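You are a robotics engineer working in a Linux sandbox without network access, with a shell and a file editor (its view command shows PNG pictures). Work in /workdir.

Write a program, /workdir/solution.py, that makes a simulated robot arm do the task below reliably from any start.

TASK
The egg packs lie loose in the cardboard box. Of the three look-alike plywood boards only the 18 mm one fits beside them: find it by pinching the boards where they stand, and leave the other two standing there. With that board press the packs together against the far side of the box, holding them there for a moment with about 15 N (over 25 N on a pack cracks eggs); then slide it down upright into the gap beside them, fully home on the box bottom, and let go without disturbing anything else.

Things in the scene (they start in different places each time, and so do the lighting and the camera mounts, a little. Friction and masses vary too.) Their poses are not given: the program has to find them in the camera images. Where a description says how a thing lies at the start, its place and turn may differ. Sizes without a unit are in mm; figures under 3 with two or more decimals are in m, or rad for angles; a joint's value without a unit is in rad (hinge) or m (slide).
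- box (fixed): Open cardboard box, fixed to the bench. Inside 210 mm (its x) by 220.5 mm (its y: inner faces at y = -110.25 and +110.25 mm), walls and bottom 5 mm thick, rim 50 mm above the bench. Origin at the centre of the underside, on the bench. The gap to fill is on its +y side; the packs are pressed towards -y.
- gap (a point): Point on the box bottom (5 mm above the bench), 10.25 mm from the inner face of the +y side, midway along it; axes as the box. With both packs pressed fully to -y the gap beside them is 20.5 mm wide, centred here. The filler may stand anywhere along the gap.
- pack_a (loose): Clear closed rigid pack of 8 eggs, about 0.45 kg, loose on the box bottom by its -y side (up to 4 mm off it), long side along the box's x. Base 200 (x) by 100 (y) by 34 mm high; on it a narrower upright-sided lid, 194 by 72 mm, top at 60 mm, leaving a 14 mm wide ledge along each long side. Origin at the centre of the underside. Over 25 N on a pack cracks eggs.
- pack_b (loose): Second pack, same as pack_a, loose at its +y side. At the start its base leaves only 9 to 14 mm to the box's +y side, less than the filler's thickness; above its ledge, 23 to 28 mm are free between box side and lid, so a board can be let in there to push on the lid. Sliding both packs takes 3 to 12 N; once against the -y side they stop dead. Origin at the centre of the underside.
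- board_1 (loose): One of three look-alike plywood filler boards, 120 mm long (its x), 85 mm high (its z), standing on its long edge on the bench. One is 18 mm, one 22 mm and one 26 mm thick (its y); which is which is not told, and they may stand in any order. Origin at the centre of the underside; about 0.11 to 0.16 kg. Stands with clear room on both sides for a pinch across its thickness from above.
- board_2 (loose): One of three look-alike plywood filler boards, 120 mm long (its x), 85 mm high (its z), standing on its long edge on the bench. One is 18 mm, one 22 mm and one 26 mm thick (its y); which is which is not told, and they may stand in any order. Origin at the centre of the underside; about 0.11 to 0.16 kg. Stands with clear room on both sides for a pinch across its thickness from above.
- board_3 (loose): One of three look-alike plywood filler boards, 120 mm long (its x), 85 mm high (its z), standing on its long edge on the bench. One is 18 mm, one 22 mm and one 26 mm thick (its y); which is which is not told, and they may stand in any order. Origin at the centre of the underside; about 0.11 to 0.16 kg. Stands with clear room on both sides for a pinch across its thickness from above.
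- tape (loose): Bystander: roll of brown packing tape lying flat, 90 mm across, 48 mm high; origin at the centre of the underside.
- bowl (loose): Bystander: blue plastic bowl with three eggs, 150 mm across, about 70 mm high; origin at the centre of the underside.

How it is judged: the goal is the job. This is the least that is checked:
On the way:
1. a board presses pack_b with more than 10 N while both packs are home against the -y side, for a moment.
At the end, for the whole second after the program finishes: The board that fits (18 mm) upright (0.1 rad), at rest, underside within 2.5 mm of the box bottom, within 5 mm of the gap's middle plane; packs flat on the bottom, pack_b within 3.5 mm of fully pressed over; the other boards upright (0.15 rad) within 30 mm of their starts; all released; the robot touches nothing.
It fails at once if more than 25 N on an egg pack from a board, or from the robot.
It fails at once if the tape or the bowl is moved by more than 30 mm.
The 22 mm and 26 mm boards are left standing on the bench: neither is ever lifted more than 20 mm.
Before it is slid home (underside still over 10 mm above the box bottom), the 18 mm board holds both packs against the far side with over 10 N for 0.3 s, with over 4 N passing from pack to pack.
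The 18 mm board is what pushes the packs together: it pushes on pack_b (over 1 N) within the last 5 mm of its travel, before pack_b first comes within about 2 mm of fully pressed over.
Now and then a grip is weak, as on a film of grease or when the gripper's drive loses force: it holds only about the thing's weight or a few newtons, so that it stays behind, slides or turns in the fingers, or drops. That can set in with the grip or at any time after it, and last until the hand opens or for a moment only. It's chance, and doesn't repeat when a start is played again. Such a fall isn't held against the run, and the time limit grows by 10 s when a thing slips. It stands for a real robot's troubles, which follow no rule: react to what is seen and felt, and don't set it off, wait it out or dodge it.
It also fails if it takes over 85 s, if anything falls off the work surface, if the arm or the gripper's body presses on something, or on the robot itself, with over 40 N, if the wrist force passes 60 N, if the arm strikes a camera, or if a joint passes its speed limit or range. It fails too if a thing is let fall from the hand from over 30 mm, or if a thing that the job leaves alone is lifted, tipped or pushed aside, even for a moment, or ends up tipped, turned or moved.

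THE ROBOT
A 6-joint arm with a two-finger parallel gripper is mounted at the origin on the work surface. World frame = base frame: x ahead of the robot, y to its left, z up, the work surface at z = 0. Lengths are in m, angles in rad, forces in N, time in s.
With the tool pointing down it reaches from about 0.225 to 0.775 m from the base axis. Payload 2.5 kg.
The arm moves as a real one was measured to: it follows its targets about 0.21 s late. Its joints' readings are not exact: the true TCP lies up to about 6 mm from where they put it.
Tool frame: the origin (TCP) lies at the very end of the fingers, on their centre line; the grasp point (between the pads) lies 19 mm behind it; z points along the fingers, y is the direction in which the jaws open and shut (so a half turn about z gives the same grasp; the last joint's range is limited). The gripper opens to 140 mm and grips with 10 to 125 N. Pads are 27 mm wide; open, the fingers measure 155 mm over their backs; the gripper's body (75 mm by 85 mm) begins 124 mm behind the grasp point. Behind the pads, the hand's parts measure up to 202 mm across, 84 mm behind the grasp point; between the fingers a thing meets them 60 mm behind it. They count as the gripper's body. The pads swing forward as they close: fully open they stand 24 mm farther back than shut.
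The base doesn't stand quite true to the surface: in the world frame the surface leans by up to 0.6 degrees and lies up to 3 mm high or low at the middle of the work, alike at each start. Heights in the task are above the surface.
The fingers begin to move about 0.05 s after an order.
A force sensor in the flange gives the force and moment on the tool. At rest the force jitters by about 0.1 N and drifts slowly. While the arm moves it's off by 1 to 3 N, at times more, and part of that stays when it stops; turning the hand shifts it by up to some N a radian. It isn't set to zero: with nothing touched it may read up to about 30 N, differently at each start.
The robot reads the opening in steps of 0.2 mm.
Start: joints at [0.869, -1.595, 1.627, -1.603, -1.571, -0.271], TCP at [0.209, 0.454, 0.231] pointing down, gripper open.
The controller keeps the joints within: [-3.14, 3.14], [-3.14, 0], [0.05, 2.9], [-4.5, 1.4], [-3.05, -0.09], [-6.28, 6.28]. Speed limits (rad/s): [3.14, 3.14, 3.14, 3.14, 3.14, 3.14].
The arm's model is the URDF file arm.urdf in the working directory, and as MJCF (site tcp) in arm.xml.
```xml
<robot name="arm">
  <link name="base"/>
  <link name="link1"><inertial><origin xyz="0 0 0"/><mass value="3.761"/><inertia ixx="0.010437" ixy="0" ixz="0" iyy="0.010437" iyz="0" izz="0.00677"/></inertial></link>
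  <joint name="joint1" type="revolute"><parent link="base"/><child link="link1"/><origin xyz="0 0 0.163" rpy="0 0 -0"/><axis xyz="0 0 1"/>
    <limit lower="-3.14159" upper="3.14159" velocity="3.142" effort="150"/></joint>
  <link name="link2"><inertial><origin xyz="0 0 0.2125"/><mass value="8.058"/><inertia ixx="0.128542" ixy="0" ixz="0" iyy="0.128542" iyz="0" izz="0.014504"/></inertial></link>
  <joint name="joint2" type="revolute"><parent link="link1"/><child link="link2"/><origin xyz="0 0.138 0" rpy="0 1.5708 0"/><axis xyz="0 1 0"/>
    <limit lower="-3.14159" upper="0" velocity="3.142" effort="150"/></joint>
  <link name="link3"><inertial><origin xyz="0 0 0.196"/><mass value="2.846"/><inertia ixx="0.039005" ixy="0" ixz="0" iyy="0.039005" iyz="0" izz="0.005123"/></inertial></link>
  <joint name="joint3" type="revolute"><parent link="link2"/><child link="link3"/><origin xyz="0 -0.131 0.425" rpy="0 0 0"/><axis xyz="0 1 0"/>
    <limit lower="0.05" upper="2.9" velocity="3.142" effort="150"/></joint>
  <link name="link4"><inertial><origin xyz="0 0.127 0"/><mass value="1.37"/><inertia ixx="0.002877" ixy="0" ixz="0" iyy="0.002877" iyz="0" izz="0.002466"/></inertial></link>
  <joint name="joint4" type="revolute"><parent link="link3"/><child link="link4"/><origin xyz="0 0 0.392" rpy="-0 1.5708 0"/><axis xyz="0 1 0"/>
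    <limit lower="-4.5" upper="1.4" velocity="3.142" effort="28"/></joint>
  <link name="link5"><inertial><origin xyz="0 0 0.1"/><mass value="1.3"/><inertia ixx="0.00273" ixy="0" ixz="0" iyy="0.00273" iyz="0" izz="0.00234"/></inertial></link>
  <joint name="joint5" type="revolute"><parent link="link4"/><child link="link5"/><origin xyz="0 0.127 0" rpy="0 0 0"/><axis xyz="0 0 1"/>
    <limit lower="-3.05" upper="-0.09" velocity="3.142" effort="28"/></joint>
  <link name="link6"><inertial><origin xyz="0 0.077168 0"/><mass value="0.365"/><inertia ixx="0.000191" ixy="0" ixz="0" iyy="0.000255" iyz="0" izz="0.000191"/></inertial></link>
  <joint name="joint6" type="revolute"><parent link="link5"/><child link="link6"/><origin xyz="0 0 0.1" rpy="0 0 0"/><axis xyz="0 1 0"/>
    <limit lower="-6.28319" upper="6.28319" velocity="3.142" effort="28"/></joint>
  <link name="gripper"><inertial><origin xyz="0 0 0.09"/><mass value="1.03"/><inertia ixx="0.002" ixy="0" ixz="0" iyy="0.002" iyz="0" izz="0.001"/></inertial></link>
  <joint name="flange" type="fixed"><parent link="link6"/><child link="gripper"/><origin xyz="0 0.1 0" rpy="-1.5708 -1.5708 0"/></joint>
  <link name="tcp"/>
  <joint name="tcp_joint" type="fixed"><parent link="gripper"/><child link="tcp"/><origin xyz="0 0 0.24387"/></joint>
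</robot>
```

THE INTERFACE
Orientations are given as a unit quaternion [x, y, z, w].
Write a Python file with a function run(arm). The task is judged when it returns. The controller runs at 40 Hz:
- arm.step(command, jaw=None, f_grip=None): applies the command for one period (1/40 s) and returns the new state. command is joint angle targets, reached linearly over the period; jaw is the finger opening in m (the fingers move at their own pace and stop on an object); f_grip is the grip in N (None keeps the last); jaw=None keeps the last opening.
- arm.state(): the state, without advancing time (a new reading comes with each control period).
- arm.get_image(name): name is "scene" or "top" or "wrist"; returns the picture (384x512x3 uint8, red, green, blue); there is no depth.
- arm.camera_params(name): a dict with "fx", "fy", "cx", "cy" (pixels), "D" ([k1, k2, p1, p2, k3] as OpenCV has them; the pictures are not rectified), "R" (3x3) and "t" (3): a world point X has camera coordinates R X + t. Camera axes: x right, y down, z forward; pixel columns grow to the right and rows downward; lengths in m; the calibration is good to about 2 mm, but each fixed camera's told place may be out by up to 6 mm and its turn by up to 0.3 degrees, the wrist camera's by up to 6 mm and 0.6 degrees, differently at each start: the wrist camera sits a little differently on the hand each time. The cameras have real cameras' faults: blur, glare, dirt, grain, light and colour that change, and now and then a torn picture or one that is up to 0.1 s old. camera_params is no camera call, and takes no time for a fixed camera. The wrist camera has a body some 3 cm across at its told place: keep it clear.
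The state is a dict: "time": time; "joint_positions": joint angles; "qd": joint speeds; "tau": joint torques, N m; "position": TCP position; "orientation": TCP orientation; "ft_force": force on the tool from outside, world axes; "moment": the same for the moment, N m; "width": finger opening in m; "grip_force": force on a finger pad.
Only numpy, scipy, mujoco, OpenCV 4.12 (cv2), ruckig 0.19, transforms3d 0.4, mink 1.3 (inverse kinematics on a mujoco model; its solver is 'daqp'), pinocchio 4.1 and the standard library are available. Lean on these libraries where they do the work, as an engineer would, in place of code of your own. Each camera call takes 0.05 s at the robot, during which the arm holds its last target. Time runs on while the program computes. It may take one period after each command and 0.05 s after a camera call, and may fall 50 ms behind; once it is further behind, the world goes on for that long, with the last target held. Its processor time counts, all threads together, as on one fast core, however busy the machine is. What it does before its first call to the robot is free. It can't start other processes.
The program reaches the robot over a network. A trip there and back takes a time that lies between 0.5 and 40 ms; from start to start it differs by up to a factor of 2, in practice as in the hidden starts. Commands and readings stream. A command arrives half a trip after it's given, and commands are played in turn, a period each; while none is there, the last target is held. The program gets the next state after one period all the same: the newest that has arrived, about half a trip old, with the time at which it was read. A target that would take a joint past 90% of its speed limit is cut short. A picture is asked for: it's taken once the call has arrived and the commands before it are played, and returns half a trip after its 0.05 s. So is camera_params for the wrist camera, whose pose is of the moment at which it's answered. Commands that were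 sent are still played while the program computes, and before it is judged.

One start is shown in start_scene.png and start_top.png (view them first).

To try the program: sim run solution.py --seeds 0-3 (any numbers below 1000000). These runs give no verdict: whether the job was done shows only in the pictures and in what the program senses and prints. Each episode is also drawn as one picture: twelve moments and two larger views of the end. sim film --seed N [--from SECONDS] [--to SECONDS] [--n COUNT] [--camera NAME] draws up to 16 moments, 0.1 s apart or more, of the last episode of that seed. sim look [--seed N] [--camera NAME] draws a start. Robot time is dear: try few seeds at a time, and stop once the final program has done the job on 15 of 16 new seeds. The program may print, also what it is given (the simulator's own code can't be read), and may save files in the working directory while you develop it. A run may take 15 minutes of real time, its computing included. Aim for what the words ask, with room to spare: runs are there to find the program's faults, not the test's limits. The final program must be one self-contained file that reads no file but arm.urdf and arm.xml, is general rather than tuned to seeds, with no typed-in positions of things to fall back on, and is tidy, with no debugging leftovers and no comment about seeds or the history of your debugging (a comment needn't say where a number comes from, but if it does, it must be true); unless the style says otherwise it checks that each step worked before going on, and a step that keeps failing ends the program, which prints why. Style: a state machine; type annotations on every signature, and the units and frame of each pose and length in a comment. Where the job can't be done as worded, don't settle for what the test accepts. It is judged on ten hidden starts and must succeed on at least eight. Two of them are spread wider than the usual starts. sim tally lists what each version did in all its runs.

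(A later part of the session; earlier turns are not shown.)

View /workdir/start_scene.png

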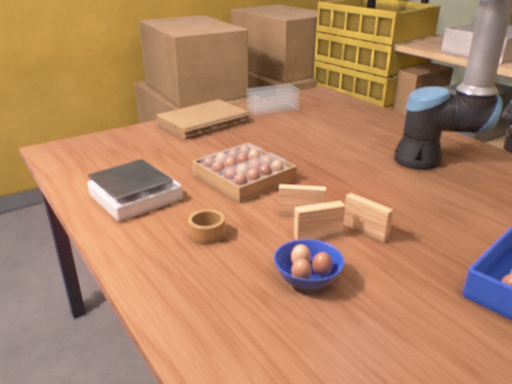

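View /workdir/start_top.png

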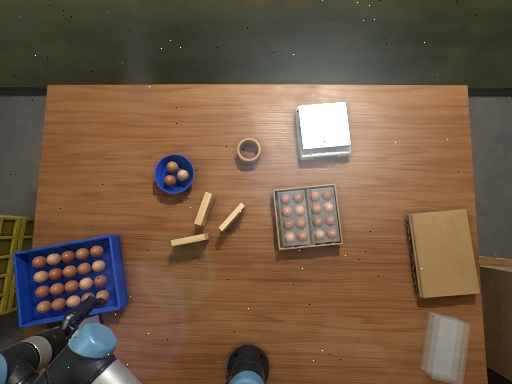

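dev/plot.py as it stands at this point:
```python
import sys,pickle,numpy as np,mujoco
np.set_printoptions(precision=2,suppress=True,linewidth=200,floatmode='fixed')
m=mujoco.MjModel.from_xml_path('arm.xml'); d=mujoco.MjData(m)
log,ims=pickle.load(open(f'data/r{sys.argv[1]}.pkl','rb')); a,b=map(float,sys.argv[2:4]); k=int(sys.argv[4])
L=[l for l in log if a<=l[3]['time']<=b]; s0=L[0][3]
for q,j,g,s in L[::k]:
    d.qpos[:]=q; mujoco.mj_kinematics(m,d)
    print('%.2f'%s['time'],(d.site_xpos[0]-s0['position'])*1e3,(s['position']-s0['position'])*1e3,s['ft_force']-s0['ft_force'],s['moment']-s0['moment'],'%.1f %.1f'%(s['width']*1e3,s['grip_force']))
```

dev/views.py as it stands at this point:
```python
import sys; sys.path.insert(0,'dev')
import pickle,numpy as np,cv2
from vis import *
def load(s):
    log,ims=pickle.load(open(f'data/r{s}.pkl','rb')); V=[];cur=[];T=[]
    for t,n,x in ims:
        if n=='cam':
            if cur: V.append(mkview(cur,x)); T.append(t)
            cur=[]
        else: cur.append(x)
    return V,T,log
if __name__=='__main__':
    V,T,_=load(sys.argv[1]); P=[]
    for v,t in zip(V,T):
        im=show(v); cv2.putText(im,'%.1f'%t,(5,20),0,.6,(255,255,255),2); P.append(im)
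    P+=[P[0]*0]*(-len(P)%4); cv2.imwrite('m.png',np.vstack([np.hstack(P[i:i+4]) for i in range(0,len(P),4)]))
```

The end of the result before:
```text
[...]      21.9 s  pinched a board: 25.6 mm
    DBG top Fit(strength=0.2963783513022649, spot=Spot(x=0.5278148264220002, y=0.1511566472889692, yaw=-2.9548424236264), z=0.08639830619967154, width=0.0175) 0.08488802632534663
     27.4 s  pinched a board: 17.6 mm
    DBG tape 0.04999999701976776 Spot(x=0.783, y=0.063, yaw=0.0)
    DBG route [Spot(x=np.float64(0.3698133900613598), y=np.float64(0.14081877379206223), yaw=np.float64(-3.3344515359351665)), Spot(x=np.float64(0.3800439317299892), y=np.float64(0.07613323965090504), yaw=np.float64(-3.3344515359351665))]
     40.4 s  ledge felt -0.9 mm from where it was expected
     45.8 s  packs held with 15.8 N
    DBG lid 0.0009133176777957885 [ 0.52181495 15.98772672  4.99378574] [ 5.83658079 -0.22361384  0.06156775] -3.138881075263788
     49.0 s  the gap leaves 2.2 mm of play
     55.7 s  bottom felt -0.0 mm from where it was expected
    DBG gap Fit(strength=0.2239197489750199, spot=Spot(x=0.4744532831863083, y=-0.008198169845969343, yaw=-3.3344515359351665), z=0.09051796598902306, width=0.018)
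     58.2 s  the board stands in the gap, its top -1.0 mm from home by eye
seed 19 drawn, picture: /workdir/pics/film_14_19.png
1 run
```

View /workdir/pics/film_14_19.png

```bash
cd /workdir; sim tally | tail -2; python dev/plot.py 19 39.8 40.8 1;  python dev/plot.py 19 49 56 6; python dev/views.py 19
```

View /workdir/m.png

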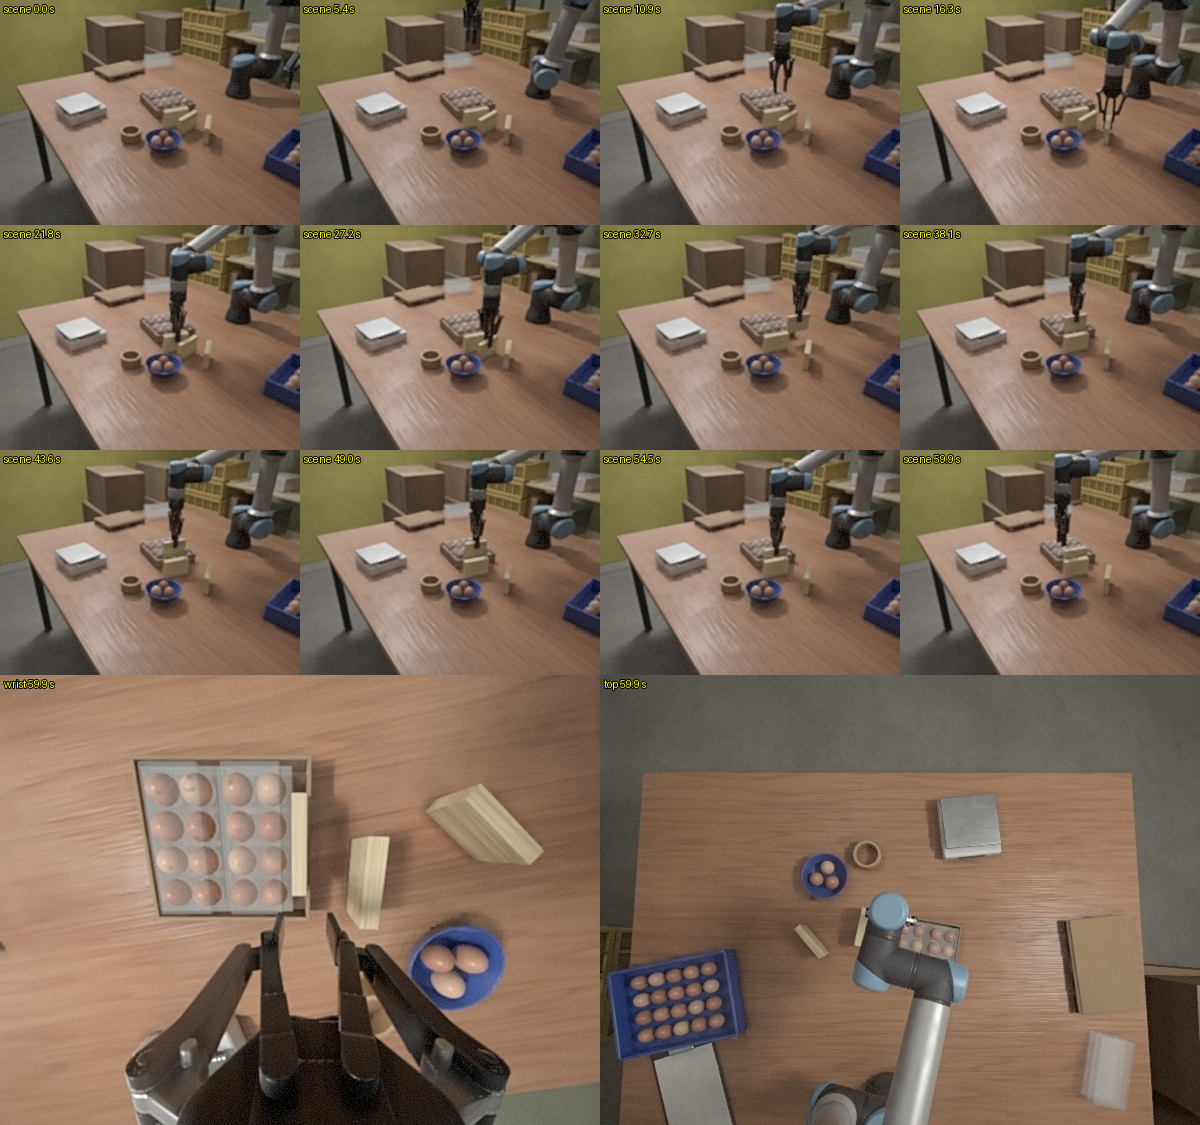

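```text
version 4, dev/_run.py: 2 runs, on seeds 1,19; peak wrist force 16 N, highest fall 0 mm, largest shift of a thing to be left alone 0 mm
The program as it stands hasn't run.
39.80 [ 0.08 -0.02 -1.10] [0.00 0.00 0.00] [0.00 0.00 0.00] [0.00 0.00 0.00] 16.1 58.4
39.83 [ 0.08 -0.02 -1.22] [ 0.00 -0.00 -0.12] [ 0.46  0.13 -0.24] [-0.00  0.00  0.00] 16.1 58.4
39.85 [ 0.08 -0.02 -1.35] [ 0.00 -0.00 -0.25] [ 0.84  0.21 -0.18] [-0.00  0.00 -0.00] 16.1 58.4
39.88 [ 0.08 -0.02 -1.47] [ 0.01 -0.01 -0.37] [ 0.75 -0.06 -0.21] [ 0.00 -0.00 -0.00] 16.1 58.4
39.90 [ 0.08 -0.02 -1.60] [ 0.01 -0.01 -0.49] [ 0.57  0.03 -0.37] [-0.00  0.00  0.00] 16.1 58.4
39.92 [ 0.08 -0.02 -1.72] [ 0.01  0.00 -0.62] [ 0.61 -0.03 -0.38] [0.00 0.00 0.00] 16.1 58.4
39.95 [ 0.08 -0.02 -1.85] [ 0.01  0.00 -0.74] [ 0.39 -0.20 -0.31] [ 0.00 -0.00 -0.00] 16.1 58.4
39.98 [ 0.08 -0.02 -1.97] [ 0.00 -0.00 -0.87] [ 0.32  0.09 -0.04] [-0.01 -0.00 -0.00] 16.1 58.4
40.00 [ 0.08 -0.02 -2.10] [ 0.01 -0.01 -0.99] [ 0.41 -0.09 -0.56] [ 0.00 -0.00 -0.00] 16.1 58.4
40.02 [ 0.08 -0.02 -2.22] [ 0.01 -0.00 -1.12] [ 0.53 -0.21 -0.46] [ 0.00  0.00 -0.01] 16.1 58.4
40.05 [ 0.08 -0.02 -2.35] [ 0.01  0.00 -1.24] [ 0.43  0.33 -0.56] [ 0.00  0.01 -0.00] 16.1 58.4
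40.08 [ 0.08 -0.02 -2.47] [ 0.00 -0.00 -1.37] [ 0.14 -0.16 -0.47] [ 0.00 -0.00  0.00] 16.1 58.4
40.10 [ 0.08 -0.02 -2.60] [ 0.00  0.00 -1.50] [ 0.53 -0.10 -0.50] [ 0.00 -0.00 -0.00] 16.1 58.4
40.12 [ 0.08 -0.02 -2.72] [-0.00  0.00 -1.63] [0.65 0.09 0.21] [ 0.00 -0.02 -0.00] 16.1 58.4
40.15 [ 0.08 -0.02 -2.85] [ 0.05 -0.02 -1.69] [-1.29  0.25  5.06] [ 0.14  0.55 -0.00] 16.1 58.9
40.17 [ 0.08 -0.02 -0.96] [ 0.10 -0.03 -1.71] [-1.51  0.29  6.56] [ 0.19  0.70 -0.00] 16.1 59.0
40.20 [ 0.08 -0.02 -0.96] [ 0.16 -0.05 -1.72] [-2.55  0.45  8.27] [ 0.24  0.88 -0.01] 16.1 59.3
40.23 [ 0.08 -0.02 -0.96] [ 0.22 -0.07 -1.74] [-2.87  0.80 10.46] [ 0.29  1.07 -0.01] 16.1 59.5
40.25 [ 0.08 -0.02 -0.96] [ 0.24 -0.07 -1.74] [-2.05  0.85  9.80] [ 0.27  1.02 -0.01] 16.1 59.5
40.27 [ 0.08 -0.02 -0.96] [ 0.24 -0.07 -1.70] [-0.68  0.42  5.66] [ 0.14  0.55 -0.01] 16.1 59.1
40.30 [ 0.08 -0.02 -0.96] [ 0.21 -0.06 -1.66] [ 0.52 -0.08  2.30] [ 0.02  0.07 -0.01] 16.1 58.7
40.33 [ 0.08 -0.02 -0.96] [ 0.16 -0.05 -1.64] [ 0.68 -0.27  0.90] [-0.01  0.00 -0.00] 16.1 58.6
40.35 [ 0.08 -0.02 -0.96] [ 0.12 -0.04 -1.60] [0.50 0.13 0.33] [-0.03 -0.02  0.01] 16.1 58.4
40.38 [ 0.08 -0.02 -0.96] [ 0.07 -0.02 -1.56] [ 0.08 -0.00 -0.26] [ 0.01  0.01 -0.00] 16.1 58.4
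40.40 [ 0.08 -0.02 -0.95] [ 0.04 -0.01 -1.50] [ 0.47  0.26 -0.39] [0.01 0.01 0.00] 16.1 58.4
40.42 [ 0.08 -0.02 -0.93] [ 0.02 -0.01 -1.43] [ 0.29  0.31 -0.29] [ 0.01  0.00 -0.00] 16.1 58.4
40.45 [ 0.08 -0.02 -0.87] [ 0.02 -0.01 -1.36] [ 0.67  0.15 -0.45] [-0.00  0.00  0.00] 16.1 58.4
40.48 [ 0.08 -0.02 -0.76] [ 0.02 -0.01 -1.30] [ 0.67  0.30 -0.46] [ 0.01 -0.01  0.01] 16.1 58.4
40.50 [ 0.08 -0.02 -0.57] [ 0.03 -0.01 -1.25] [ 0.74  0.18 -0.78] [0.00 0.00 0.00] 16.1 58.4
40.52 [ 0.08 -0.02 -0.31] [ 0.04 -0.01 -1.20] [ 0.46  0.14 -0.37] [ 0.01 -0.00 -0.01] 16.1 58.4
40.55 [ 0.08 -0.02  0.00] [ 0.03 -0.02 -1.15] [ 0.61 -0.02 -0.23] [ 0.00  0.00 -0.00] 16.1 58.4
40.58 [ 0.08 -0.02  0.35] [ 0.01 -0.00 -1.12] [ 0.39  0.32 -0.70] [-0.00 -0.00  0.01] 16.1 58.4
40.60 [ 0.08 -0.02  0.72] [ 0.00 -0.00 -1.06] [ 0.49  0.04 -0.70] [-0.00  0.01  0.00] 16.1 58.4
40.62 [ 0.08 -0.02  1.09] [-0.02  0.00 -0.98] [ 0.26 -0.14 -0.78] [0.00 0.01 0.00] 16.1 58.4
40.65 [ 0.08 -0.02  1.43] [-0.03  0.00 -0.86] [ 0.13 -0.18 -0.98] [-0.00  0.00 -0.01] 16.1 58.4
40.67 [ 0.08 -0.02  1.74] [-0.02  0.01 -0.72] [ 0.55 -0.01 -0.59] [ 0.01  0.01 -0.00] 16.1 58.4
40.70 [ 0.08 -0.02  1.99] [-0.02  0.00 -0.54] [ 0.17  0.09 -0.73] [ 0.01  0.01 -0.00] 16.1 58.4
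40.73 [ 0.08 -0.02  2.16] [-0.02  0.00 -0.33] [ 0.46  0.36 -0.72] [ 0.01 -0.00 -0.00] 16.1 58.4
40.75 [ 0.08 -0.02  2.27] [-0.01  0.00 -0.10] [ 0.43  0.68 -0.85] [ 0.00  0.01 -0.01] 16.1 58.4
40.77 [ 0.08 -0.02  2.32] [-0.01  0.00  0.16] [ 0.48  0.46 -0.69] [ 0.00  0.00 -0.00] 16.1 58.4
40.80 [ 0.08 -0.02  2.34] [-0.01  0.00  0.42] [ 0.31  0.21 -0.78] [0.01 0.00 0.00] 16.1 58.4
49.00 [-0.10 -0.76  0.05] [0.00 0.00 0.00] [0.00 0.00 0.00] [0.00 0.00 0.00] 15.9 59.3
49.15 [-0.12 -0.87  0.05] [-0.10 -0.44 -0.03] [ 0.59  1.51 -0.54] [ 0.50 -0.13 -0.08] 15.9 59.3
49.30 [-0.18 -1.15  0.05] [-0.17 -0.72 -0.03] [ 0.86  1.53 -0.56] [ 0.50 -0.12 -0.07] 15.9 59.3
49.45 [-0.18 -1.16  0.05] [-0.22 -0.98 -0.03] [ 1.08  1.48 -0.45] [ 0.49 -0.12 -0.07] 15.9 59.3
49.60 [-0.18 -1.16  0.05] [-0.24 -1.10 -0.03] [ 0.46  1.94 -0.31] [ 0.49 -0.13 -0.08] 15.9 59.3
49.75 [-0.18 -1.16 -0.02] [-0.24 -1.12 -0.02] [ 0.56  1.79 -0.44] [ 0.49 -0.13 -0.07] 15.9 59.3
49.90 [-0.18 -1.16 -0.46] [-0.25 -1.13 -0.08] [ 0.49  1.77 -0.12] [ 0.49 -0.13 -0.07] 15.9 59.3
50.05 [-0.18 -1.16 -1.20] [-0.24 -1.14 -0.34] [ 0.53  1.51 -0.45] [ 0.49 -0.13 -0.08] 15.9 59.3
50.20 [-0.18 -1.16 -1.95] [-0.25 -1.14 -0.91] [ 0.84  1.52 -0.36] [ 0.49 -0.13 -0.07] 15.9 59.3
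50.35 [-0.18 -1.16 -2.70] [-0.24 -1.14 -1.61] [ 0.92  1.86 -0.22] [ 0.49 -0.13 -0.07] 15.9 59.3
50.50 [-0.18 -1.16 -3.45] [-0.25 -1.13 -2.36] [0.53 1.37 0.01] [ 0.49 -0.14 -0.07] 15.9 59.3
50.65 [-0.18 -1.16 -4.20] [-0.25 -1.13 -3.10] [ 0.89  1.75 -0.52] [ 0.48 -0.14 -0.07] 15.9 59.3
50.80 [-0.18 -1.16 -4.95] [-0.24 -1.14 -3.84] [ 0.51  1.75 -0.40] [ 0.49 -0.13 -0.07] 15.9 59.3
50.95 [-0.18 -1.16 -5.70] [-0.24 -1.14 -4.60] [ 0.63  1.40 -0.14] [ 0.49 -0.13 -0.08] 15.9 59.3
51.10 [-0.18 -1.16 -6.45] [-0.25 -1.14 -5.35] [ 0.65  1.51 -0.12] [ 0.50 -0.13 -0.08] 15.9 59.3
51.25 [-0.18 -1.16 -7.20] [-0.25 -1.14 -6.10] [ 1.03  1.85 -0.37] [ 0.49 -0.14 -0.08] 15.9 59.3
51.40 [-0.18 -1.16 -7.79] [-0.25 -1.14 -6.85] [ 0.87  1.66 -0.01] [ 0.49 -0.13 -0.07] 15.9 59.3
51.55 [-0.18 -1.16 -7.95] [-0.24 -1.14 -7.50] [0.69 1.38 0.18] [ 0.49 -0.14 -0.08] 15.9 59.3
51.70 [-0.18 -1.16 -8.02] [-0.25 -1.14 -7.87] [ 0.50  1.44 -0.14] [ 0.49 -0.13 -0.08] 15.9 59.3
51.85 [-0.18 -1.16 -8.85] [-0.25 -1.14 -8.04] [ 0.68  1.52 -0.18] [ 0.49 -0.12 -0.08] 15.9 59.3
52.00 [ -0.18  -1.16 -10.43] [-0.23 -1.14 -8.55] [ 0.50  1.85 -0.35] [ 0.49 -0.13 -0.07] 15.9 59.3
52.15 [ -0.18  -1.16 -12.08] [-0.24 -1.14 -9.74] [0.18 1.57 0.12] [ 0.49 -0.14 -0.08] 15.9 59.3
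52.30 [ -0.18  -1.16 -13.73] [ -0.24  -1.15 -11.25] [0.57 1.99 0.01] [ 0.49 -0.14 -0.08] 15.9 59.3
52.45 [ -0.18  -1.16 -15.38] [ -0.25  -1.14 -12.88] [ 0.57  1.80 -0.23] [ 0.48 -0.13 -0.07] 15.9 59.3
52.60 [ -0.18  -1.16 -17.03] [ -0.24  -1.14 -14.51] [ 0.77  1.63 -0.14] [ 0.50 -0.14 -0.08] 15.9 59.3
52.75 [ -0.18  -1.16 -18.68] [ -0.25  -1.13 -16.17] [0.93 1.72 0.28] [ 0.49 -0.13 -0.07] 15.9 59.3
52.90 [ -0.18  -1.16 -20.33] [ -0.25  -1.14 -17.81] [ 0.67  1.86 -0.02] [ 0.50 -0.13 -0.07] 15.9 59.3
53.05 [ -0.18  -1.16 -21.98] [ -0.25  -1.14 -19.47] [0.41 1.47 0.56] [ 0.49 -0.15 -0.08] 15.9 59.3
53.20 [ -0.18  -1.16 -23.63] [ -0.24  -1.14 -21.10] [ 0.64  1.67 -0.23] [ 0.48 -0.13 -0.07] 15.9 59.3
53.35 [ -0.18  -1.16 -25.28] [ -0.25  -1.13 -22.76] [ 0.09  1.41 -0.06] [ 0.49 -0.13 -0.08] 15.9 59.3
53.50 [ -0.18  -1.16 -26.93] [ -0.24  -1.14 -24.41] [0.30 1.39 0.43] [ 0.49 -0.13 -0.07] 15.9 59.3
53.65 [ -0.18  -1.16 -28.58] [ -0.25  -1.13 -26.07] [ 0.77  1.79 -0.12] [ 0.49 -0.14 -0.08] 15.9 59.3
53.80 [ -0.18  -1.16 -30.23] [ -0.25  -1.14 -27.71] [0.76 0.94 0.14] [ 0.49 -0.14 -0.07] 15.9 59.3
53.95 [ -0.18  -1.16 -31.88] [ -0.25  -1.14 -29.36] [ 0.44  1.65 -0.37] [ 0.50 -0.14 -0.09] 15.9 59.3
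54.10 [ -0.18  -1.16 -33.52] [ -0.25  -1.14 -31.01] [0.62 1.29 0.25] [ 0.48 -0.13 -0.08] 15.9 59.3
54.25 [ -0.18  -1.16 -34.69] [ -0.25  -1.13 -32.65] [ 0.77  2.22 -0.45] [ 0.49 -0.13 -0.07] 15.9 59.3
54.40 [ -0.18  -1.16 -34.95] [ -0.26  -1.13 -34.03] [ 0.74  1.68 -0.18] [ 0.49 -0.14 -0.08] 15.9 59.3
54.55 [ -0.18  -1.16 -35.02] [ -0.26  -1.14 -34.74] [ 1.29  1.73 -0.08] [ 0.49 -0.13 -0.07] 15.9 59.3
54.70 [ -0.18  -1.16 -35.46] [ -0.25  -1.13 -34.99] [ 1.23  1.93 -0.12] [ 0.49 -0.14 -0.07] 15.9 59.3
54.85 [ -0.18  -1.16 -36.20] [ -0.24  -1.14 -35.32] [ 1.09  1.90 -0.00] [ 0.49 -0.14 -0.07] 15.9 59.3
55.00 [ -0.18  -1.16 -36.95] [ -0.25  -1.14 -35.91] [1.01 1.82 0.28] [ 0.49 -0.13 -0.06] 15.9 59.3
55.15 [ -0.18  -1.16 -37.70] [ -0.24  -1.14 -36.61] [0.95 1.98 0.18] [ 0.49 -0.13 -0.07] 15.9 59.3
55.30 [ -0.18  -1.16 -38.45] [ -0.25  -1.13 -37.35] [0.97 2.08 0.24] [ 0.48 -0.13 -0.08] 15.9 59.3
55.45 [ -0.18  -1.16 -39.20] [ -0.19  -1.17 -37.98] [-2.25  2.17  8.01] [ 0.68  0.92 -0.07] 15.9 60.2
55.60 [ -0.18  -1.16 -37.27] [ -0.19  -1.18 -37.96] [-1.54  2.02  5.82] [ 0.64  0.83 -0.06] 15.9 60.0
55.75 [ -0.18  -1.16 -37.27] [ -0.25  -1.15 -37.68] [ 1.08  1.25 -0.47] [ 0.49 -0.13 -0.07] 15.9 59.3
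55.90 [ -0.18  -1.16 -37.17] [ -0.18  -1.16 -37.37] [0.84 1.30 0.90] [ 0.49 -0.13 -0.07] 24.9 0.0
```

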